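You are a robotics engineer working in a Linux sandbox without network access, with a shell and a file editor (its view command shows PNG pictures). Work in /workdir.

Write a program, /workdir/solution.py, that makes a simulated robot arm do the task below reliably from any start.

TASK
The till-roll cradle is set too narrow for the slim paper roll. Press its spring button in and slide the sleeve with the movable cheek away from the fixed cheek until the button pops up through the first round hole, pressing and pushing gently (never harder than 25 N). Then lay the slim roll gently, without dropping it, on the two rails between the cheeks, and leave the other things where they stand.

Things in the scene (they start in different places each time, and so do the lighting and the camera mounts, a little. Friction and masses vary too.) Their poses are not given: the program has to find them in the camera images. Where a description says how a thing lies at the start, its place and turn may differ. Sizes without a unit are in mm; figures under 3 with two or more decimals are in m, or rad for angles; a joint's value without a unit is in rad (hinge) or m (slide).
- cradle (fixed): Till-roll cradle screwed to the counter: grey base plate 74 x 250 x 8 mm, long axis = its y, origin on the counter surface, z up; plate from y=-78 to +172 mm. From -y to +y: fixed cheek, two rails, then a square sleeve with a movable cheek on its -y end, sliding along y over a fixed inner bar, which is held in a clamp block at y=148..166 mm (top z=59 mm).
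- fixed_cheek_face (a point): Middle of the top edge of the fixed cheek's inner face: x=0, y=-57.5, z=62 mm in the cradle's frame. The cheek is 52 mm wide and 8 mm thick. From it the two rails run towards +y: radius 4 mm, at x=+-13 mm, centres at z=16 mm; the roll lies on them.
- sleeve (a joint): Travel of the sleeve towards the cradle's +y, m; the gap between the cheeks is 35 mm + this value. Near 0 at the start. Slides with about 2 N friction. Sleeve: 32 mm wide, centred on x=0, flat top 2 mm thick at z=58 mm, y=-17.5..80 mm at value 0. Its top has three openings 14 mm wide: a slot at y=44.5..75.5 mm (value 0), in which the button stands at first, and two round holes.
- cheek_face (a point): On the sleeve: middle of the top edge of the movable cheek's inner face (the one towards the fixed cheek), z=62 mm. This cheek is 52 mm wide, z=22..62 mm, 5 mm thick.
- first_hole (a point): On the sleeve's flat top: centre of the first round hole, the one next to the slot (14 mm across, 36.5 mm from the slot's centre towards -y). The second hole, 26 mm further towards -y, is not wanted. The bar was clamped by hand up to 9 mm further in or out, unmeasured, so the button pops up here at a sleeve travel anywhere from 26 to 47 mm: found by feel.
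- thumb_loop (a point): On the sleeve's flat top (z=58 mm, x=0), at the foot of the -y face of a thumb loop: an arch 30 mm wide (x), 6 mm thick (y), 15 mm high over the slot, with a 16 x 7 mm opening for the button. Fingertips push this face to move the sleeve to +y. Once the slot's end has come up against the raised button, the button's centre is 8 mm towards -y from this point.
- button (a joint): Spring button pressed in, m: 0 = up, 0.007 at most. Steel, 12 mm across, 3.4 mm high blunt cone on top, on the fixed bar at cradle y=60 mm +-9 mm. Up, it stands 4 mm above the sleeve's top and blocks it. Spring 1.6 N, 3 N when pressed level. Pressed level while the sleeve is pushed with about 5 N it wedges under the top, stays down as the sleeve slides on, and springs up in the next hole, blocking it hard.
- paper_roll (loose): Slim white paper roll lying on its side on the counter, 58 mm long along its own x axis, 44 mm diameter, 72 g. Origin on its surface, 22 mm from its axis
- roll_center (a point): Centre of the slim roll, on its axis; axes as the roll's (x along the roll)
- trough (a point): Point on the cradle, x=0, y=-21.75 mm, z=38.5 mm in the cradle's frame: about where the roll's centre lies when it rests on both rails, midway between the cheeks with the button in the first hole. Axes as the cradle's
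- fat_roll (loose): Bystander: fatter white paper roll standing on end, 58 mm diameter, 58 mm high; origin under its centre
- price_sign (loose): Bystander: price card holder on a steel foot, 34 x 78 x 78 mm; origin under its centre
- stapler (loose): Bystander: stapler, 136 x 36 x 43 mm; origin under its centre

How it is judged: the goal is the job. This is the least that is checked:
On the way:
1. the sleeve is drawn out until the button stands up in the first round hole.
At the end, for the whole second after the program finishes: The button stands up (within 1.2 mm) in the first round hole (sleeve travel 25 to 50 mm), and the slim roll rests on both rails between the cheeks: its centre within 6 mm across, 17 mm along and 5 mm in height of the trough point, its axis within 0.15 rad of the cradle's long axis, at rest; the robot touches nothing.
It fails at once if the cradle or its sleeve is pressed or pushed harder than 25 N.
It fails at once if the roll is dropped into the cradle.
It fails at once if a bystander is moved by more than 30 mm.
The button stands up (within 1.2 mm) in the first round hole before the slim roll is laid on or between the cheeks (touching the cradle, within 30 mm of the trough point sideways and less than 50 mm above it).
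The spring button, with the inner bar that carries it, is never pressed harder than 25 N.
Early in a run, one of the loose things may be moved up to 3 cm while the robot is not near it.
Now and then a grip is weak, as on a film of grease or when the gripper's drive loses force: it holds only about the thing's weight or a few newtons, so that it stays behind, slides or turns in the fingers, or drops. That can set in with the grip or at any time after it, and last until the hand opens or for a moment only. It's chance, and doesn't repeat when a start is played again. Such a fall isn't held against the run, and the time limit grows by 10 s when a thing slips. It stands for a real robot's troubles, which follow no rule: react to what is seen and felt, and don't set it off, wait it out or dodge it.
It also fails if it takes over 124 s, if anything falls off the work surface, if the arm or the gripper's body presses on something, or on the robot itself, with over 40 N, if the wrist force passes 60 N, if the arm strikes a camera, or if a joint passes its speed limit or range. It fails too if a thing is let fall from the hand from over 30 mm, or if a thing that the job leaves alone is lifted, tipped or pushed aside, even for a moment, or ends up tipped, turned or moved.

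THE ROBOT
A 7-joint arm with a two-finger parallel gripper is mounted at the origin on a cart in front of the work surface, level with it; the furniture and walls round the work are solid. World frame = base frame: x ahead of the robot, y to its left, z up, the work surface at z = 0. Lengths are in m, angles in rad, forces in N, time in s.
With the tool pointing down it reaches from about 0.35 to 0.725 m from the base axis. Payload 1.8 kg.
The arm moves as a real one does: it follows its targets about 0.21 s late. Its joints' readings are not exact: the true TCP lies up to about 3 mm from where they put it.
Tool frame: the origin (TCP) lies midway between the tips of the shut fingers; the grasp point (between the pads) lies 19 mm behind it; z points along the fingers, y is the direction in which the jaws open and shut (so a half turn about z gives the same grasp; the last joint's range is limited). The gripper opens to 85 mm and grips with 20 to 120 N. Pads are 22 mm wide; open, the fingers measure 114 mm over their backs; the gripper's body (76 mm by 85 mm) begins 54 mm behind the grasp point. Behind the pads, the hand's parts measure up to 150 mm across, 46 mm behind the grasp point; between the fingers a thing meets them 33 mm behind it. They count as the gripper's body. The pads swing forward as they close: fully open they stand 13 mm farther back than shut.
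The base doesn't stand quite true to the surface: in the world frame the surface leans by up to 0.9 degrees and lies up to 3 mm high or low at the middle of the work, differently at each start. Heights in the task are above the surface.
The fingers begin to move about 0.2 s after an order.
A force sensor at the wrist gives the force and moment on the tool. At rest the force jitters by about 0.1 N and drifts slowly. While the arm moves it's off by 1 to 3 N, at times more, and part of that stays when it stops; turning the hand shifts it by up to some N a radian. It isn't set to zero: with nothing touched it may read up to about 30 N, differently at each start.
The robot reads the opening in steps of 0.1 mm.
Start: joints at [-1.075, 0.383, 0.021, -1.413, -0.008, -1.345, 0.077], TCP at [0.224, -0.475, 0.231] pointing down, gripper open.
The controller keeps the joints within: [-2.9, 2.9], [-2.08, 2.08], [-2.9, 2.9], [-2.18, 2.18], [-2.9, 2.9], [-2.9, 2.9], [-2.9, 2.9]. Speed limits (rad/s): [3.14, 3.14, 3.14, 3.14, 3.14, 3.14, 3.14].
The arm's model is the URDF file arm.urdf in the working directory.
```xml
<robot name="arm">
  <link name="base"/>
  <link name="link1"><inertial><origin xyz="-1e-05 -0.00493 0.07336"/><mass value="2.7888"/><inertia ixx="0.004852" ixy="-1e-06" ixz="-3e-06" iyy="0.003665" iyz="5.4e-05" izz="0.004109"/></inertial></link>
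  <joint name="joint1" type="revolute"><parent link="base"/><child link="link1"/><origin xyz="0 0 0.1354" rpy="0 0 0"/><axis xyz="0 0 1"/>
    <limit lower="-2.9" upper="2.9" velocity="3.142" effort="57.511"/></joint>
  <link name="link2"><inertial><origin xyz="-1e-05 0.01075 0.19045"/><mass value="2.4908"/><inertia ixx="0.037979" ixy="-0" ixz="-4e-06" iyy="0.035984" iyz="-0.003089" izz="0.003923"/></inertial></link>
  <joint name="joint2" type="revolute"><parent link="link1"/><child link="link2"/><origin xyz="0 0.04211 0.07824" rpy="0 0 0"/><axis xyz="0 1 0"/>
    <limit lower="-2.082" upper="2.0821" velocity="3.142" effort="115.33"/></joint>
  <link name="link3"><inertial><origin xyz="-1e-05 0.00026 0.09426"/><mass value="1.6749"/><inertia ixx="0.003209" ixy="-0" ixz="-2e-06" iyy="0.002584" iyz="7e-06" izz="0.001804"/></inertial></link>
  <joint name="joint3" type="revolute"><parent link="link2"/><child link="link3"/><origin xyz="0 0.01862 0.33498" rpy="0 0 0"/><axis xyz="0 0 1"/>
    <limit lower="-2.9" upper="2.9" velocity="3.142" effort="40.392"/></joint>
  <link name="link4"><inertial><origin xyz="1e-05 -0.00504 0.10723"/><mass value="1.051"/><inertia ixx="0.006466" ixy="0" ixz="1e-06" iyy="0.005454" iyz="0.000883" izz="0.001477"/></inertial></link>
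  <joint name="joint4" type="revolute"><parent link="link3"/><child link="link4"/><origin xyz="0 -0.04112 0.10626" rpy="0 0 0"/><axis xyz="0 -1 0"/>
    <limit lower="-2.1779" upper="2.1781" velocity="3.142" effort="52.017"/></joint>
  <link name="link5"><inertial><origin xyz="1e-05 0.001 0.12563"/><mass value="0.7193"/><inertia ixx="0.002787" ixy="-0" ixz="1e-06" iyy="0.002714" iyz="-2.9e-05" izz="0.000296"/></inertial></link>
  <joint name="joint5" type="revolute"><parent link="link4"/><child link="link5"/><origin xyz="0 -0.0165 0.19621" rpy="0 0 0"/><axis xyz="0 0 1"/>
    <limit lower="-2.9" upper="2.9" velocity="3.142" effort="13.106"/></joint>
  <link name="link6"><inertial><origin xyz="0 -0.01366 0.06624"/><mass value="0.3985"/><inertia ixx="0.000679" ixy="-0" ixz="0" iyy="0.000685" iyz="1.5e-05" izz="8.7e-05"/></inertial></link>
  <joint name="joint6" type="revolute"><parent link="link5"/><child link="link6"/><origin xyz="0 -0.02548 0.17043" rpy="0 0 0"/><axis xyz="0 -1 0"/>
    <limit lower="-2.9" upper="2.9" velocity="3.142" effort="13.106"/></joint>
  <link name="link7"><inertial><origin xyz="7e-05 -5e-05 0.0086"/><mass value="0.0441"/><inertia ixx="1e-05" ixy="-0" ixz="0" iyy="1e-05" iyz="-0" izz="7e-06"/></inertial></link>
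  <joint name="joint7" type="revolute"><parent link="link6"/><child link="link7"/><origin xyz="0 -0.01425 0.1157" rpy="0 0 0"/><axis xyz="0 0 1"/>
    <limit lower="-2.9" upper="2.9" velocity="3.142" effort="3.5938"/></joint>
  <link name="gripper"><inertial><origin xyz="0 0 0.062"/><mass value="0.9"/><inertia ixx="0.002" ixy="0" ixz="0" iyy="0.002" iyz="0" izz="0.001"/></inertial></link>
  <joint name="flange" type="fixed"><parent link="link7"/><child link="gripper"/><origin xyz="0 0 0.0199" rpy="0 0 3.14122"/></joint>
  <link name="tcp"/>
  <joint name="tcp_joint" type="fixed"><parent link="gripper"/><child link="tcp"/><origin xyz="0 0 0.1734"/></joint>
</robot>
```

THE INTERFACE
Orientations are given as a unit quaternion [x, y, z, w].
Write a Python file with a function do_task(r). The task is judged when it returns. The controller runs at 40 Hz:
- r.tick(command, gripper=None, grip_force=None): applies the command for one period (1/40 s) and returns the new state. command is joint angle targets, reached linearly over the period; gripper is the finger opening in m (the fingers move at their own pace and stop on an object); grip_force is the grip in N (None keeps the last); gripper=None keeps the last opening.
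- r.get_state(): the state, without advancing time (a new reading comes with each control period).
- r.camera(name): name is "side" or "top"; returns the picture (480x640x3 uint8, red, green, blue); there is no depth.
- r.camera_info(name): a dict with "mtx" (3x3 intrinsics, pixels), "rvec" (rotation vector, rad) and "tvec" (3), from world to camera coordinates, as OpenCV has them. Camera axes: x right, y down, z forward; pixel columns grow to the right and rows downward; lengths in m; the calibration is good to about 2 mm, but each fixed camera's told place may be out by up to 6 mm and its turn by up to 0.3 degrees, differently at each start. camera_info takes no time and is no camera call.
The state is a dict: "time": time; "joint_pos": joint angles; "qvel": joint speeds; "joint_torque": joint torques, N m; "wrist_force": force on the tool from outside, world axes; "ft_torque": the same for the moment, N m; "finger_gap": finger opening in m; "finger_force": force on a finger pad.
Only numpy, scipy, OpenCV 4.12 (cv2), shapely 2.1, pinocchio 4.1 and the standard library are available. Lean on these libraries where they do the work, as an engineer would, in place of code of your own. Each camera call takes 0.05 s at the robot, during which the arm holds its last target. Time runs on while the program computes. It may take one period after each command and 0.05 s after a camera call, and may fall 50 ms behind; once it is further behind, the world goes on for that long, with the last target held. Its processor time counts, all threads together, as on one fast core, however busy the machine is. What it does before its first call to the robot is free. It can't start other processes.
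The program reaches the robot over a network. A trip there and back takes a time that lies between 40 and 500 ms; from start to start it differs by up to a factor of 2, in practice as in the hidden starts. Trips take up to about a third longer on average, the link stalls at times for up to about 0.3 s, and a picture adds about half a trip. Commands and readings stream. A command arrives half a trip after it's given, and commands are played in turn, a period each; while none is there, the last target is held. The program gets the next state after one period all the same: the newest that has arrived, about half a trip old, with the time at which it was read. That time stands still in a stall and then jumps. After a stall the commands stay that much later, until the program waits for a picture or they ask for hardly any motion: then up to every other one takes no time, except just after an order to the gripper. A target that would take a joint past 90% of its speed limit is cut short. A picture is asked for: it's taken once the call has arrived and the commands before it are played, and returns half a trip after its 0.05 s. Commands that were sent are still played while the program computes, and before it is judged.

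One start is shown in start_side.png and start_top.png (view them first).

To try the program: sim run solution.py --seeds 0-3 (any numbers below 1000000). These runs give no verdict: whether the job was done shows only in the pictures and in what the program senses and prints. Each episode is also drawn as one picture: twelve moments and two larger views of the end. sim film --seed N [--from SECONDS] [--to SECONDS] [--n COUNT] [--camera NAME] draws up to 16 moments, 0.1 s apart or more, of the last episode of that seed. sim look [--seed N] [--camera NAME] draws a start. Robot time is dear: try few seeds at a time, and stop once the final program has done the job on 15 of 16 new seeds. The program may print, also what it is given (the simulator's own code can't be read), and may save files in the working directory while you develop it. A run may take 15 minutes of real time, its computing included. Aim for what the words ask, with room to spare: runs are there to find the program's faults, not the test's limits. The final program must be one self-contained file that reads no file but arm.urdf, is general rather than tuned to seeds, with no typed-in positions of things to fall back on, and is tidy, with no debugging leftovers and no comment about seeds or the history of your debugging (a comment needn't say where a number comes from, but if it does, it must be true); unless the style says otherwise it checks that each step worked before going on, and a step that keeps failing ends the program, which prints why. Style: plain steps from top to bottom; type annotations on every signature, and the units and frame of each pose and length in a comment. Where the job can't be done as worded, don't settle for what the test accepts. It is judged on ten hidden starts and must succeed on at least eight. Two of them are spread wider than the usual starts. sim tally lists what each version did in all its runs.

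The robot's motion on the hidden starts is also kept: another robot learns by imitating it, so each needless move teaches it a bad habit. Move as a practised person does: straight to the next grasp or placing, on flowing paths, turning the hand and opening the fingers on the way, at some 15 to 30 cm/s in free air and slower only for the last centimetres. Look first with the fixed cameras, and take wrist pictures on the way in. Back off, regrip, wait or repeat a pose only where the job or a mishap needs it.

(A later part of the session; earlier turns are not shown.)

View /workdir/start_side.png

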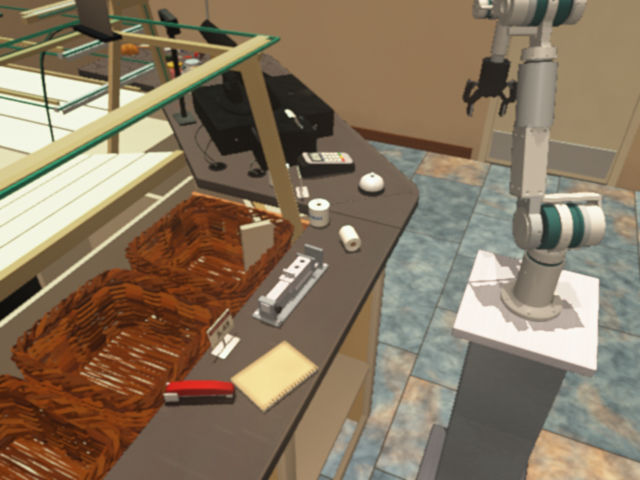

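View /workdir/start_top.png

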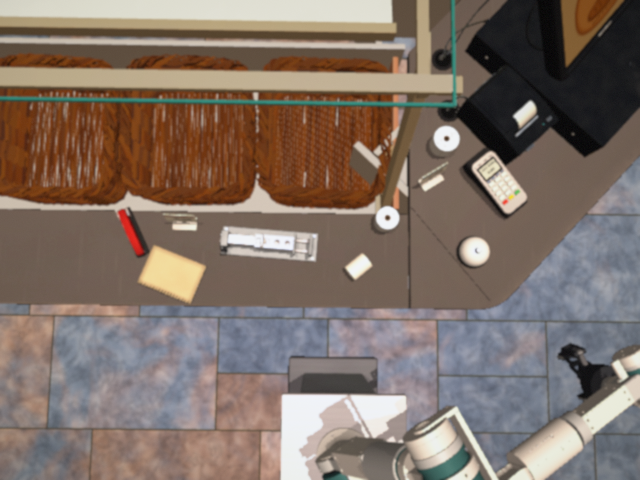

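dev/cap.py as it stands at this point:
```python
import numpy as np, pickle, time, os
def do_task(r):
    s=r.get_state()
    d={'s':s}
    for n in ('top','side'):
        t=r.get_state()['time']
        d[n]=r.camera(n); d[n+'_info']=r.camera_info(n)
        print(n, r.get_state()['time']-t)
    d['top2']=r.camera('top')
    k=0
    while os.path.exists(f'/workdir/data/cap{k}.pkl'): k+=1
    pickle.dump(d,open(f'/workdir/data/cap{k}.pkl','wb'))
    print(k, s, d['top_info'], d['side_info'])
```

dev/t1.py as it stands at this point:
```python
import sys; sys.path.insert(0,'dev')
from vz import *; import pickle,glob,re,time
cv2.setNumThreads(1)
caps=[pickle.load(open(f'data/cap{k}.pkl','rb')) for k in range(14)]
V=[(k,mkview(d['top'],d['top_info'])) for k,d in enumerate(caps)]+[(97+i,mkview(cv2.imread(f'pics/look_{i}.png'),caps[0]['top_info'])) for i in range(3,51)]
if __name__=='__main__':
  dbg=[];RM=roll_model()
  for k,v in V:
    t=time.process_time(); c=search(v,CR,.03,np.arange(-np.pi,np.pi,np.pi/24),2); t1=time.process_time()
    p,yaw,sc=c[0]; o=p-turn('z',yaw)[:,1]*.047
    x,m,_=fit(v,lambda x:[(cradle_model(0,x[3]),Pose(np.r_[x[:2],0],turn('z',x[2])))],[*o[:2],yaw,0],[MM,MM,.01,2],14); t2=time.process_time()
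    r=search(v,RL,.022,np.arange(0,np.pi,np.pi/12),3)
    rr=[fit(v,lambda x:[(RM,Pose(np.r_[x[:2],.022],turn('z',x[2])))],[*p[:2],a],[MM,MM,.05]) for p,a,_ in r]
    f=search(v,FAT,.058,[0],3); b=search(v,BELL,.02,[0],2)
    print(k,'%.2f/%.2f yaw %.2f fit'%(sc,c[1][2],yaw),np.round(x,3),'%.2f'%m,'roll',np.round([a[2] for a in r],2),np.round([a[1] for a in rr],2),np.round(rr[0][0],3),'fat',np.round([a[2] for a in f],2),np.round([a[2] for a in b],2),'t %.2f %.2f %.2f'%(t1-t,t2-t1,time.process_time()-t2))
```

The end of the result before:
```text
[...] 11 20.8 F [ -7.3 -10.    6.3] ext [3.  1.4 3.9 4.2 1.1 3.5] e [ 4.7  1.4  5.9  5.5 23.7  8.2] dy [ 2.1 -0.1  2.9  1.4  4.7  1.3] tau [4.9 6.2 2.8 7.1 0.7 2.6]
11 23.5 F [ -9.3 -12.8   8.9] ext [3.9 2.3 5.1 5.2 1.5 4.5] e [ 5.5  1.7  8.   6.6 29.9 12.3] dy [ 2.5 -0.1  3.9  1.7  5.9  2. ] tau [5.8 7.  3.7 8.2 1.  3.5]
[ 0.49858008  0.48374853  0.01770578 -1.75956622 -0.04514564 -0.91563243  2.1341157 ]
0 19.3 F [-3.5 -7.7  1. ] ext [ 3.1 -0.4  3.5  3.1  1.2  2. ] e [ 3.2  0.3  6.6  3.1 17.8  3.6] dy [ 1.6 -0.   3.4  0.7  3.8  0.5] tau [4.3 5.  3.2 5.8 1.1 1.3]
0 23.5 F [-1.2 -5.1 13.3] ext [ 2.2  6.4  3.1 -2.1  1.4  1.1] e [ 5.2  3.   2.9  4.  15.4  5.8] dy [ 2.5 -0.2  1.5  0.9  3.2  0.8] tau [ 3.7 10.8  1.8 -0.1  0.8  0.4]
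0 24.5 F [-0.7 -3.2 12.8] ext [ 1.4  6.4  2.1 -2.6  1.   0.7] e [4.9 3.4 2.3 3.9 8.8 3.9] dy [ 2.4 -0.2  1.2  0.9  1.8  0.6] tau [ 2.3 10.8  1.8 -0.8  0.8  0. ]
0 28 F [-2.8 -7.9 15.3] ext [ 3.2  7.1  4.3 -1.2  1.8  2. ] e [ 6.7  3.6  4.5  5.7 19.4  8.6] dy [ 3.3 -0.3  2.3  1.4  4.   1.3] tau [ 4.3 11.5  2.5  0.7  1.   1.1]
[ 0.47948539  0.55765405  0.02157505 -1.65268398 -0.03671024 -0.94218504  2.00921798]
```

```bash
cd /workdir; cat > solution.py <<'E'
"""Widen the till-roll cradle to its first hole, then lay the slim roll in it.

Units: m, rad, N and s, except where a comment says mm.
Frames:
  world   the robot's base: x ahead, y left, z up.
  cradle  origin on the counter, y from the fixed cheek towards the sleeve, z up.
  tool    origin at the shut fingertips (TCP), z along the fingers, y along the jaws' travel.
  roll    origin at its centre, x along its axis.
The hand's attitude is (heading, lean, pitch): a turn about the vertical that gives the heading
of tool x, then a lean about tool x, then a pitch about the jaws' line. (0, 0, 0) points down.
"""
from __future__ import annotations

import itertools
from dataclasses import dataclass, replace
from pathlib import Path
from typing import Any, Callable, NamedTuple, Sequence

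import cv2
import numpy as np
import pinocchio as pin
import shapely
from scipy.spatial.transform import Rotation

Array = np.ndarray
Span = tuple[float, float]

MM = 1e-3
PERIOD = 1 / 40
UP = np.array([0.0, 0.0, 1.0])

# The cradle: m, cradle frame, sleeve at travel 0.
FIXED_CHEEK_Y = -57.5 * MM
MOVABLE_CHEEK_Y = -22.5 * MM
CHEEK_TOP_Z = 62 * MM
SLEEVE_TOP_Z = 58 * MM
LOOP_FACE_Y = 58.5 * MM
TROUGH_Z = 38.5 * MM
SLOT_END_TO_HOLE = 28 * MM  # sleeve travel from the button's stop in the slot to its stop in the hole

# The roll and the hand: m.
ROLL_RADIUS = 22 * MM
ROLL_LENGTH = 58 * MM
PAD_HALF_WIDTH = 11 * MM
OPEN_GAP = 57 * MM
EMPTY_GAP = 20 * MM  # fingers closer than this hold no roll

GRIP_FORCE = 40.0  # N
CRUISE = 0.27  # m/s in free air
CARRY_Z = 0.115  # m, TCP above the counter; clears the things that stand on it
TRIES = 4


class StepFailed(Exception):
    """A step did not work and cannot be put right."""


def turn(axis: str, angle: float) -> Array:
    """Rotation matrix for `angle` (rad) about the named axis."""
    return Rotation.from_euler(axis, angle).as_matrix()


class Pose(NamedTuple):
    """A frame in the world."""

    pos: Array  # origin, m
    rot: Array  # columns are its axes

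    def at(self, x: float, y: float, z: float) -> Array:
        """World position (m) of a point given in this frame (m)."""
        return self.pos + self.rot @ (x, y, z)

    def local(self, point: Array) -> Array:
        """Position in this frame (m) of a world point (m)."""
        return (point - self.pos) @ self.rot

    def moved(self, shift: Array) -> Pose:
        """The same frame after a shift (m, world)."""
        return Pose(self.pos + shift, self.rot)

    def heading(self) -> float:
        """Direction of its x axis seen from above, rad from world x."""
        return float(np.arctan2(self.rot[1, 0], self.rot[0, 0]))


def level_pose(x: float, y: float, z: float, heading: float) -> Pose:
    """An upright frame at x, y, z (m, world), turned by `heading` (rad)."""
    return Pose(np.array([x, y, z]), turn("z", heading))


# ---------------------------------------------------------------------------------------------
# Shapes, for comparing with the pictures. All figures in this part are mm in the thing's frame.
# Faces are listed back to front, for a camera above the thing or on the cradle's +y side.
# ---------------------------------------------------------------------------------------------

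# Rough grey level of each material in the pictures; the fits refine them.
GREYS = {"counter": 90, "paint": 165, "steel": 240, "hole": 150, "bar end": 180, "knob": 30,
         "paper": 240, "black": 35, "pad": 150}
FACINGS = 27  # a face's label holds its material and its normal, rounded to one of these


class Face(NamedTuple):
    """One flat convex face of a shape."""

    label: int
    corners: Array  # m, in the shape's frame
    normal: Array  # outward, in the shape's frame


Shape = list[Face]
Scene = list[tuple[Shape, Pose]]


def prism(material: str, outline: Sequence, axis: int, span: Span) -> Shape:
    """A convex outline (mm, in the two axes that follow `axis`) drawn out over `span` (mm)."""
    low, high = (np.roll(np.c_[np.full(len(outline), end), outline], axis, axis=1) * MM
                 for end in sorted(span))
    along = np.eye(3)[axis]
    sides = [(low, -along), (high, along)]
    for i in range(len(outline)):
        normal = np.cross(low[i] - low[i - 1], along)
        normal *= np.sign(normal @ (low[i] - low.mean(axis=0))) / np.linalg.norm(normal)
        sides.append((np.array([low[i - 1], low[i], high[i], high[i - 1]]), normal))
    first = list(GREYS).index(material) * FACINGS
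    return [Face(first + int((np.round(1.3 * normal) + 1) @ (1, 3, 9)), corners, normal)
            for corners, normal in sides]


def box(material: str, x: Span, y: Span, z: Span) -> Shape:
    """A box over the three spans (mm)."""
    return prism(material, [(x[0], y[0]), (x[1], y[0]), (x[1], y[1]), (x[0], y[1])], 2, z)


def circle(a: float, b: float, radius: float, count: int = 16) -> Array:
    """Outline of a circle about (a, b), in the unit of its arguments."""
    angle = (np.arange(count) + 0.5) * 2 * np.pi / count
    return np.c_[a + radius * np.cos(angle), b + radius * np.sin(angle)]


def dot(material: str, x: float, y: float, z: float, radius: float) -> Shape:
    """A round mark (mm) that faces up."""
    return prism(material, circle(x, y, radius, 8), 2, (z, z))[1:2]


BASE = (box("paint", (-37, 37), (-78, 172), (0, 8))
        + [face for x in (-30, 30) for y in (-70, 164) for face in dot("steel", x, y, 10, 4.5)]
        + box("paint", (-26, 26), (-65.5, -57.5), (8, 62))
        + box("steel", (10, 16), (-57.5, 30), (13, 19))
        + box("steel", (-16, -10), (-57.5, 30), (13, 19)))
SLEEVE = (box("paint", (-26, 26), (-22.5, -17.5), (22, 62))
          + box("steel", (-16, 16), (-17.5, 80), (26, 58))
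          + dot("hole", 0, -2.5, 58, 6) + dot("hole", 0, 23.5, 58, 6) + dot("hole", 0, 51, 58, 5)
          + box("steel", (-15, 15), (58.5, 64.5), (58, 73)))
CLAMP = (box("steel", (-13.5, 13.5), (80, 148), (29, 55.5))
         + box("paint", (-20, 20), (148, 166), (8, 59))
         + box("bar end", (-13.5, 13.5), (166, 173), (29, 55.5))
         + prism("knob", circle(157, 42, 7, 8), 0, (-33, -24)))
CRADLE = BASE + SLEEVE + CLAMP
ROLL = (prism("paper", circle(0, 0, 22), 0, (-29, 29))
        + prism("knob", circle(0, 0, 5.5, 8), 0, (-29, 29))[:2])
FAT_ROLL = prism("paper", circle(0, 0, 29), 2, (0, 58)) + dot("knob", 0, 0, 58, 5.5)
PALM = (prism("black", [(-22, -73), (22, -73), (42, -105), (-42, -105)], 0, (-19, 19))
        + prism("black", circle(0, 0, 37.5), 2, (-173, -112)))


def pad_setback(gap: float) -> float:
    """How far (m) the pads stand behind the TCP at an opening `gap` (m)."""
    link, inset = 60 * MM, 4.5 * MM
    return float(np.sqrt(link**2 - inset**2) - np.sqrt(link**2 - (gap / 2 - inset) ** 2))


def finger(gap: float, side: float) -> Shape:
    """The finger on the tool's +y (side 1) or -y (side -1) at an opening `gap` (m)."""
    tip = np.array([gap / 2, -pad_setback(gap)]) / MM
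    elbow = np.array([60 + 0.085 * gap / MM, -90 - 0.255 * gap / MM])
    parts = [("black", 7.5, tip + [(7.5, -7), (14, -7), (14, -40), (7.5, -40)]),
             ("pad", 11, tip + [(0.7, 0), (7.5, 0), (7.5, -37.5), (0.7, -37.5)]),
             ("black", 7.5, tip + [(2, -38), (14, -38), (30, -44), (28, -54), (2, -52)]),
             ("black", 13.5, np.array([tip + (22, -53), tip + (30, -45), elbow + (5, 2), elbow - (4, 4)])),
             ("black", 15, np.array([tip + (2, -40), tip + (15, -42), (19, -102), (6, -100)]))]
    return [face for material, half_width, outline in parts
            for face in prism(material, outline * (side, 1), 0, (-half_width, half_width))]


# ---------------------------------------------------------------------------------------------
# Seeing: draw the shapes as a camera would see them, and move them until they fit its picture.
# ---------------------------------------------------------------------------------------------

FINE = 4  # drawing cells per pixel, each way
BLUR = 0.85  # the cameras' blur, pixels


@dataclass
class View:
    """One picture and the camera that took it."""

    grey: Array
    mtx: Array  # intrinsics, pixels
    rot: Array  # rows are the camera's axes in the world
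    eye: Array  # m, world

    def project(self, points: Array) -> Array:
        """Pixels (column, row) of world points (m)."""
        seen = (points - self.eye) @ self.rot.T @ self.mtx.T
        return seen[..., :2] / seen[..., 2:]

    def at_height(self, pixels: Array, z: float) -> Array:
        """World points (m) at height `z` (m) that are seen at the pixels."""
        rays = np.insert(pixels, 2, 1, axis=-1) @ np.linalg.inv(self.mtx).T @ self.rot
        return self.eye + rays * (z - self.eye[2]) / rays[..., 2:]

    def moved(self, shift: Array) -> View:
        """The same picture with the camera's place corrected by `shift` (m, world)."""
        return replace(self, eye=self.eye + shift)


def outline_pixels(view: View, shape: Shape, pose: Pose) -> Array:
    """Pixels of all corners of a shape."""
    return view.project(np.vstack([face.corners for face in shape]) @ pose.rot.T + pose.pos)


def window(view: View, shape: Shape, pose: Pose) -> tuple[Array, Array]:
    """First pixel and size (columns, rows) of a window round a shape."""
    pixels = outline_pixels(view, shape, pose)
    first = np.maximum(pixels.min(axis=0) - 9, 0).astype(int)
    return first, np.minimum(pixels.max(axis=0) + 10, view.grey.shape[::-1]).astype(int) - first


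def draw(view: View, scene: Scene, first: Array, size: Array) -> Array:
    """Label of the face seen in each fine cell of a window."""
    canvas = np.zeros(size[::-1] * FINE, np.uint8)
    for shape, pose in scene:
        eye = pose.local(view.eye)
        shown = [face for face in shape if (eye - face.corners[0]) @ face.normal > 0]
        cells = (outline_pixels(view, shown, pose) - first + 0.5) * FINE - 0.5
        cells, start = np.round(cells * 16).astype(np.int32), 0
        for face in shown:
            cv2.fillConvexPoly(canvas, cells[start:start + len(face.corners)], face.label, shift=4)
            start += len(face.corners)
    return canvas


def develop(canvas: Array, greys: Array) -> Array:
    """The picture that a drawing gives with one grey level per label."""
    fine = greys.astype(np.float32)[canvas]
    sharp = cv2.resize(fine, None, fx=1 / FINE, fy=1 / FINE, interpolation=cv2.INTER_AREA)
    return cv2.GaussianBlur(sharp, (0, 0), BLUR)


def detail(grey: Array, scale: float = 2.5) -> Array:
    """Local contrast over `scale` pixels, which light and shade hardly change."""
    level = np.log(np.maximum(grey, 0) + 30)
    return level - cv2.GaussianBlur(level, (0, 0), scale)


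def surroundings(canvas: Array) -> Array:
    """Mask of the pixels on or next to what is drawn."""
    return cv2.dilate(canvas[FINE // 2::FINE, FINE // 2::FINE], np.ones((7, 7))) > 0


def search(view: View, shape: Shape, poses: Sequence[Pose], allowed: Array,
           count: int = 1) -> list[tuple[Pose, float]]:
    """Slide a shape over the picture in each of the poses, level with them.

    `allowed` marks the pixels where its origin may be. Returns the best places with their
    correlations.
    """
    left, top, width, height = cv2.boundingRect(allowed.astype(np.uint8))
    first = np.maximum((left - 80, top - 80), 0)
    region = np.s_[first[1]:top + height + 80, first[0]:left + width + 80]
    seen = detail(view.grey[region], 5)
    greys = np.repeat(list(GREYS.values()), FACINGS)
    scores = []
    for pose in poses:
        corner, size = window(view, shape, pose)
        canvas = draw(view, [(shape, pose)], corner, size)
        mask = surroundings(canvas).astype(np.float32)
        pattern = detail(develop(canvas, greys), 5)
        pattern = (pattern - pattern[mask > 0].mean()) * mask
        anchor = np.round(view.project(pose.pos) - corner).astype(int).tolist()
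        overlap = cv2.filter2D(seen, -1, pattern / np.linalg.norm(pattern), anchor=anchor)
        energy = cv2.filter2D(seen**2 + 1e-3, -1, mask, anchor=anchor)
        scores.append(overlap / np.sqrt(energy))
    best, which = np.max(scores, axis=0) * allowed[region], np.argmax(scores, axis=0)
    found = []
    for _ in range(count):
        _, score, _, (column, row) = cv2.minMaxLoc(best)
        pose = poses[which[row, column]]
        pixel = first + (column, row) + (view.project(pose.pos) + 0.5) % 1 - 0.5
        found.append((Pose(view.at_height(pixel, pose.pos[2]), pose.rot), score))
        cv2.circle(best, (column, row), 12, 0, -1)
    return found


def near(view: View, point: Array, pixels: int) -> Array:
    """Mask of the pixels round a world point (m)."""
    centre = np.round(view.project(point)).astype(int).tolist()
    return cv2.circle(np.zeros(view.grey.shape, np.uint8), centre, pixels, 1, -1) > 0


def within_reach(view: View) -> Array:
    """Mask of the pixels where the counter's plane lies ahead of the robot and in its reach."""
    angle = np.linspace(-0.9, 0.9, 20)
    arc = np.c_[np.cos(angle), np.sin(angle), np.zeros(20)]
    border = view.project(np.vstack([0.34 * arc, 0.75 * arc[::-1]])).astype(np.int32)
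    return cv2.fillPoly(np.zeros(view.grey.shape, np.uint8), [border], 1) > 0


def refine(view: View, scene: Callable[[Array], Scene], guess: Sequence[float],
           steps: Sequence[float], sought: int = -1) -> tuple[Array, float]:
    """Fit the figures that a scene depends on, by the pixels round its shape number `sought`.

    `steps` are changes of the figures that are just visible. The faces' grey levels are fitted
    too. Returns the figures and the correlation between drawing and picture.
    """
    figures = np.array(guess, float)
    first, size = window(view, *scene(figures)[sought])
    grey = view.grey[first[1]:first[1] + size[1], first[0]:first[0] + size[0]]
    pixel_of_cell = np.kron(np.arange(grey.size).reshape(grey.shape), np.ones((FINE, FINE), int))
    for _ in range(10):
        mask = surroundings(draw(view, [scene(figures)[sought]], first, size))
        canvas = draw(view, scene(figures), first, size)
        labels = np.flatnonzero(np.bincount(canvas.ravel()))
        column = np.searchsorted(labels, np.arange(256))[canvas]
        cover = np.bincount((pixel_of_cell * len(labels) + column).ravel(),
                            minlength=grey.size * len(labels)).astype(np.float32) / FINE**2
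        cover = cv2.GaussianBlur(cover.reshape(*grey.shape, -1), (0, 0), BLUR)[mask]
        greys = np.full(256, grey[mask].mean())
        greys[labels] += np.linalg.solve(cover.T @ cover + 0.2 * np.eye(len(labels)),
                                         cover.T @ (grey[mask] - greys[0]))
        nudges = np.vstack([np.diag(steps), -np.diag(steps)])
        nudged = np.array([detail(develop(draw(view, scene(figures + nudge), first, size), greys))[mask]
                           for nudge in nudges])
        slopes = (nudged[:len(steps)] - nudged[len(steps):]) / 2
        seen, drawn = detail(grey)[mask], detail(develop(canvas, greys))[mask]
        weighted = slopes / (1 + ((seen - drawn) / 0.06) ** 2)  # shadows' edges count little
        change = np.linalg.solve(weighted @ slopes.T + 1e-5 * np.eye(len(steps)), weighted @ (seen - drawn))
        figures += np.clip(1.4 * change, -3, 3) * steps
        if np.abs(change).max() < 0.1:
            break
    return figures, float(np.corrcoef(seen, drawn)[0, 1])


def find_level(view: View, shape: Shape, z: float, headings: Array) -> tuple[Pose, float]:
    """Best pose and correlation of a shape in reach, with its origin at world height `z` (m)."""
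    allowed = within_reach(view)
    middle = view.at_height(np.argwhere(allowed).mean(axis=0)[::-1], z)
    poses = [level_pose(*middle, heading) for heading in headings]
    fits = []
    for pose, _ in search(view, shape, poses, allowed, 3):
        (x, y, heading), match = refine(view, lambda f: [(shape, level_pose(f[0], f[1], z, f[2]))],
                                        [*pose.pos[:2], pose.heading()], [MM, MM, 0.02])
        fits.append((level_pose(x, y, z, heading), match))
        if match > 0.75:
            break
    return max(fits, key=lambda fit: fit[1])


def find_shift(view: View, behind: Scene, shape: Shape, pose: Pose) -> tuple[Array, float]:
    """How far (m, world, across the view) a shape is seen from `pose`, and the correlation."""
    rough, _ = search(view, shape, [pose], near(view, pose.pos, 10))[0]
    ray = (pose.pos - view.eye) / np.linalg.norm(pose.pos - view.eye)
    across = view.rot[:2] - np.outer(view.rot[:2] @ ray, ray)
    shift, match = refine(view, lambda f: behind + [(shape, pose.moved(f @ across))],
                          across @ (rough.pos - pose.pos), [MM, MM])
    return shift @ across, match
E
cat > dev/t2.py <<'E'
import sys; sys.path.insert(0,'.'); sys.path.insert(0,'dev')
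from solution import *; import solution as S, pickle,time
cv2.setNumThreads(1); np.set_printoptions(suppress=True,linewidth=200)
def mk(img,info):
    R=cv2.Rodrigues(info['rvec'])[0]; return View(img.mean(axis=2,dtype=np.float32),info['mtx'],R,-R.T@info['tvec'])
caps=[pickle.load(open(f'data/cap{k}.pkl','rb')) for k in range(14)]
V=[(k,mk(d['top'],d['top_info'])) for k,d in enumerate(caps)]+[(97+i,mk(cv2.imread(f'pics/look_{i}.png'),caps[0]['top_info'])) for i in range(3,51)]
if __name__=='__main__':
  for k,v in V:
    H=np.arange(-np.pi,np.pi,np.pi/24); al=within_reach(v); mid=v.at_height(np.argwhere(al).mean(0)[::-1],0)
    s=search(v,CRADLE,[level_pose(*mid,h) for h in H],al,2)
    t=time.process_time(); c,m=find_level(v,CRADLE,0,H); t1=time.process_time()
    r,m2=find_level(v,ROLL,.022,np.arange(0,np.pi,np.pi/12)); t2=time.process_time()
    f=search(v,FAT_ROLL,[level_pose(*r.pos[:2],0,0)],near(v,r.pos,60),2)
    out=''
    if k<14:
        sh,m3=find_shift(mk(caps[k]['side'],caps[k]['side_info']),[],CRADLE,c); out=f'{np.round(sh*1e3,1)} {m3:.2f} {time.process_time()-t2:.2f}'
    print(k,'%.2f/%.2f'%(s[0][1],s[1][1]),np.round([*c.pos[:2],c.heading()],3),'%.2f'%m,'roll',np.round([*r.pos[:2],r.heading()],3),'%.2f'%m2,'fat %.2f %.3f / %.2f %.3f'%(f[0][1],np.linalg.norm((f[0][0].pos-r.pos)[:2]),f[1][1],np.linalg.norm((f[1][0].pos-r.pos)[:2])),'t %.2f %.2f'%(t1-t,t2-t1),out)
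E
OMP_NUM_THREADS=1 python dev/t2.py
```

```text
0 0.45/0.36 [0.495 0.137 0.08 ] 0.79 roll [ 0.414 -0.247  1.681] 0.98 fat 0.55 0.143 / 0.53 0.003 t 1.07 0.22 [-6.6  2.2 -5.3] 0.83 0.05
1 0.60/0.40 [0.537 0.103 0.145] 0.79 roll [ 0.494 -0.197  1.073] 0.90 fat 0.82 0.113 / 0.54 0.131 t 1.06 0.22 [ 1.1 -3.8  4.6] 0.79 0.05
2 0.48/0.35 [ 0.508  0.101 -0.179] 0.80 roll [ 0.523 -0.087  1.284] 0.95 fat 0.86 0.114 / 0.44 0.003 t 1.00 0.21 [ 1.6  5.1 -4.6] 0.80 0.05
3 0.64/0.44 [0.567 0.094 0.018] 0.86 roll [ 0.454 -0.153  2.551] 0.96 fat 0.85 0.149 / 0.44 0.000 t 0.99 0.21 [ 2.   1.4 -0.4] 0.84 0.05
4 0.64/0.45 [0.514 0.06  0.004] 0.87 roll [ 0.447 -0.2    1.022] 0.90 fat 0.55 0.150 / 0.44 0.004 t 1.02 0.21 [ 5.7  2.5 -0.1] 0.83 0.05
5 0.66/0.45 [ 0.515  0.066 -0.119] 0.84 roll [ 0.601 -0.252  1.081] 0.87 fat 0.63 0.135 / 0.63 0.118 t 0.96 0.21 [ 0.6  0.3 -0. ] 0.83 0.05
6 0.70/0.45 [ 0.504 -0.008  0.138] 0.87 roll [ 0.425 -0.231  1.128] 0.96 fat 0.63 0.149 / 0.40 0.004 t 0.95 0.21 [ 1.7  1.4 -0.8] 0.86 0.04
7 0.65/0.43 [0.51  0.084 0.121] 0.77 roll [ 0.598 -0.268  2.425] 0.91 fat 0.62 0.098 / 0.42 0.000 t 0.95 0.20 [-4.7  6.6 -9.3] 0.80 0.04
8 0.67/0.47 [ 0.509  0.057 -0.119] 0.86 roll [ 0.429 -0.104  1.523] 0.98 fat 0.50 0.000 / 0.35 0.078 t 1.03 0.22 [-0.4  0.6 -0.8] 0.79 0.05
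9 0.41/0.34 [ 0.524  0.135 -0.052] 0.80 roll [ 0.47  -0.092  0.909] 0.99 fat 0.83 0.161 / 0.42 0.004 t 0.97 0.21 [-1.7 -4.4  3.8] 0.82 0.05
10 0.50/0.41 [0.539 0.098 0.089] 0.87 roll [ 0.553 -0.101  2.468] 0.97 fat 0.86 0.104 / 0.51 0.004 t 0.93 0.20 [ 0.9  3.3 -3.2] 0.87 0.03
11 0.67/0.45 [ 0.437  0.137 -0.026] 0.77 roll [ 0.485 -0.217  1.75 ] 0.93 fat 0.80 0.145 / 0.57 0.119 t 0.94 0.20 [16.3  4.2  2.3] 0.78 0.03
12 0.69/0.50 [ 0.483  0.087 -0.144] 0.90 roll [ 0.616 -0.304  1.74 ] 0.94 fat 0.62 0.105 / 0.60 0.151 t 0.95 0.20 [ 0.6 -0.4  0.7] 0.84 0.04
13 0.63/0.45 [ 0.55   0.17  -0.105] 0.81 roll [ 0.635 -0.287  2.49 ] 0.96 fat 0.58 0.127 / 0.56 0.142 t 0.96 0.20 [-7.4 -3.1 -0.7] 0.81 0.05
100 0.50/0.39 [0.452 0.05  0.053] 0.81 roll [ 0.454 -0.24   0.738] 0.92 fat 0.69 0.091 / 0.35 0.009 t 0.94 0.21 
101 0.50/0.38 [ 0.519  0.094 -0.221] 0.82 roll [ 0.431 -0.077  1.569] 0.93 fat 0.52 0.003 / 0.33 0.152 t 0.95 0.19 
102 0.52/0.36 [ 0.455  0.107 -0.036] 0.67 roll [ 0.523 -0.205  1.771] 0.91 fat 0.83 0.111 / 0.55 0.132 t 1.01 0.20 
103 0.58/0.41 [0.533 0.011 0.16 ] 0.86 roll [ 0.44  -0.21   1.121] 0.98 fat 0.63 0.121 / 0.42 0.003 t 0.98 0.21 
104 0.42/0.34 [0.501 0.036 0.195] 0.81 roll [ 0.481 -0.233  1.28 ] 0.95 fat 0.52 0.125 / 0.42 0.000 t 0.99 0.21 
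105 0.52/0.36 [0.584 0.158 0.036] 0.84 roll [ 0.471 -0.144  0.383] 0.95 fat 0.71 0.159 / 0.37 0.008 t 1.00 0.21 
106 0.52/0.39 [ 0.483  0.189 -0.077] 0.77 roll [ 0.567 -0.191  1.038] 0.84 fat 0.81 0.121 / 0.51 0.116 t 1.02 0.22 
107 0.50/0.38 [0.541 0.132 0.046] 0.81 roll [ 0.444 -0.279  2.607] 0.95 fat 0.65 0.103 / 0.38 0.009 t 1.00 0.21 
108 0.45/0.37 [0.481 0.038 0.055] 0.75 roll [ 0.52  -0.193  1.429] 0.95 fat 0.82 0.097 / 0.55 0.140 t 0.97 0.21 
109 0.53/0.40 [ 0.517  0.16  -0.166] 0.77 roll [ 0.529 -0.218  2.665] 0.98 fat 0.74 0.128 / 0.55 0.112 t 0.99 0.21 
110 0.68/0.45 [ 0.447  0.135 -0.158] 0.79 roll [ 0.5   -0.111  2.543] 0.94 fat 0.84 0.103 / 0.52 0.003 t 1.00 0.21 
111 0.51/0.38 [ 0.486 -0.055 -0.083] 0.83 roll [ 0.467 -0.242  1.304] 0.95 fat 0.52 0.115 / 0.45 0.003 t 1.03 0.21 
112 0.72/0.41 [ 0.465 -0.007 -0.143] 0.83 roll [ 0.437 -0.265  0.615] 0.98 fat 0.60 0.112 / 0.38 0.013 t 1.01 0.22 
113 0.57/0.43 [0.586 0.069 0.025] 0.82 roll [ 0.472 -0.244  0.554] 0.97 fat 0.69 0.087 / 0.35 0.098 t 1.05 0.22 
114 0.56/0.40 [ 0.468  0.076 -0.035] 0.85 roll [ 0.446 -0.154  1.249] 0.96 fat 0.43 0.000 / 0.32 0.131 t 1.02 0.21 
115 0.49/0.37 [0.515 0.107 0.084] 0.85 roll [ 0.506 -0.221  1.194] 0.98 fat 0.75 0.109 / 0.60 0.106 t 1.04 0.21 
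116 0.65/0.43 [ 0.517  0.188 -0.138] 0.87 roll [ 0.488 -0.037  0.799] 0.95 fat 0.86 0.115 / 0.38 0.004 t 1.02 0.22 
117 0.47/0.35 [ 0.51   0.079 -0.083] 0.70 roll [ 0.454 -0.085  1.579] 0.90 fat 0.47 0.005 / 0.39 0.146 t 1.17 0.22 
118 0.62/0.44 [ 0.506  0.044 -0.158] 0.83 roll [ 0.49  -0.116  2.886] 0.95 fat 0.83 0.121 / 0.41 0.003 t 1.09 0.24 
119 0.44/0.38 [0.443 0.053 0.062] 0.80 roll [ 0.446 -0.149  0.798] 0.94 fat 0.37 0.000 / 0.33 0.129 t 1.03 0.23 
120 0.43/0.36 [ 0.481  0.064 -0.056] 0.88 roll [ 0.523 -0.167  1.908] 0.90 fat 0.71 0.136 / 0.60 0.131 t 1.00 0.21 
121 0.39/0.35 [0.514 0.12  0.062] 0.74 roll [ 0.449 -0.193  1.266] 0.97 fat 0.63 0.123 / 0.38 0.006 t 1.09 0.22 
122 0.44/0.36 [ 0.528  0.025 -0.185] 0.82 roll [ 0.548 -0.14   1.411] 0.98 fat 0.82 0.083 / 0.52 0.161 t 1.07 0.21 
123 0.76/0.46 [ 0.479  0.132 -0.113] 0.82 roll [ 0.461 -0.092  2.734] 0.97 fat 0.56 0.154 / 0.46 0.003 t 1.08 0.22 
124 0.71/0.49 [ 0.451  0.084 -0.124] 0.84 roll [ 0.599 -0.217  0.971] 0.91 fat 0.66 0.107 / 0.58 0.144 t 1.06 0.23 
125 0.58/0.38 [0.554 0.093 0.165] 0.84 roll [ 0.509 -0.1    1.508] 0.98 fat 0.79 0.116 / 0.43 0.003 t 1.06 0.23 
126 0.60/0.39 [0.533 0.08  0.23 ] 0.84 roll [ 0.557 -0.092  3.003] 0.98 fat 0.84 0.106 / 0.46 0.000 t 1.08 0.23 
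127 0.78/0.48 [0.462 0.049 0.129] 0.89 roll [ 0.592 -0.244  0.959] 0.99 fat 0.78 0.115 / 0.59 0.099 t 1.03 0.22 
128 0.75/0.47 [0.536 0.147 0.132] 0.79 roll [ 0.516 -0.127  1.291] 0.94 fat 0.82 0.120 / 0.43 0.008 t 1.04 0.22 
129 0.48/0.35 [0.509 0.056 0.054] 0.77 roll [ 0.474 -0.149  1.553] 0.90 fat 0.84 0.137 / 0.45 0.005 t 1.05 0.22 
130 0.45/0.34 [0.505 0.111 0.19 ] 0.79 roll [ 0.611 -0.216  2.246] 0.90 fat 0.69 0.140 / 0.67 0.097 t 1.09 0.22 
131 0.44/0.34 [0.489 0.144 0.191] 0.76 roll [ 0.487 -0.2    0.042] 0.92 fat 0.76 0.149 / 0.65 0.131 t 1.08 0.23 
132 0.68/0.44 [0.492 0.038 0.155] 0.80 roll [ 0.601 -0.213  0.874] 0.90 fat 0.70 0.137 / 0.62 0.117 t 1.09 0.22 
133 0.41/0.38 [ 0.443 -0.01  -0.061] 0.84 roll [ 0.51  -0.154  1.657] 0.95 fat 0.80 0.111 / 0.51 0.160 t 1.05 0.21 
134 0.49/0.37 [ 0.519  0.216 -0.211] 0.80 roll [ 0.408 -0.221  1.631] 0.93 fat 0.52 0.003 / 0.52 0.157 t 1.04 0.21 
135 0.63/0.38 [0.574 0.016 0.14 ] 0.77 roll [ 0.51  -0.164  1.99 ] 0.94 fat 0.86 0.122 / 0.56 0.149 t 1.04 0.22 
136 0.64/0.44 [0.494 0.147 0.112] 0.82 roll [ 0.45  -0.229  1.854] 0.98 fat 0.69 0.153 / 0.65 0.106 t 1.06 0.22 
137 0.64/0.42 [ 0.511  0.122 -0.155] 0.79 roll [ 0.531 -0.123  2.152] 0.95 fat 0.83 0.110 / 0.50 0.000 t 1.06 0.23 
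138 0.65/0.43 [ 0.467  0.137 -0.025] 0.85 roll [ 0.439 -0.208  1.659] 0.98 fat 0.59 0.127 / 0.42 0.000 t 1.09 0.22 
139 0.42/0.34 [0.448 0.018 0.051] 0.76 roll [ 0.569 -0.245  2.865] 0.97 fat 0.77 0.080 / 0.63 0.105 t 1.06 0.22 
140 0.67/0.49 [0.523 0.022 0.159] 0.77 roll [ 0.458 -0.215 -0.033] 0.98 fat 0.57 0.115 / 0.38 0.010 t 1.09 0.23 
141 0.57/0.43 [0.426 0.2   0.034] 0.81 roll [ 0.414 -0.047  2.11 ] 0.95 fat 0.50 0.004 / 0.36 0.152 t 1.11 0.22 
142 0.70/0.45 [ 0.48   0.027 -0.017] 0.87 roll [ 0.466 -0.204  1.142] 0.98 fat 0.76 0.117 / 0.59 0.104 t 1.06 0.22 
143 0.46/0.40 [0.576 0.104 0.083] 0.79 roll [ 0.487 -0.176  1.397] 0.97 fat 0.60 0.152 / 0.44 0.155 t 1.05 0.21 
144 0.62/0.43 [0.547 0.072 0.16 ] 0.80 roll [ 0.428 -0.129  1.179] 0.96 fat 0.46 0.000 / 0.32 0.073 t 1.03 0.22 
145 0.43/0.35 [0.567 0.173 0.061] 0.81 roll [ 0.622 -0.176  0.712] 0.90 fat 0.71 0.113 / 0.65 0.150 t 1.09 0.22 
146 0.52/0.38 [ 0.492  0.038 -0.17 ] 0.70 roll [ 0.489 -0.184  2.059] 0.90 fat 0.81 0.142 / 0.58 0.138 t 1.16 0.22 
147 0.67/0.45 [0.454 0.122 0.013] 0.82 roll [ 0.477 -0.14   0.144] 0.89 fat 0.85 0.123 / 0.36 0.008 t 1.00 0.21
```

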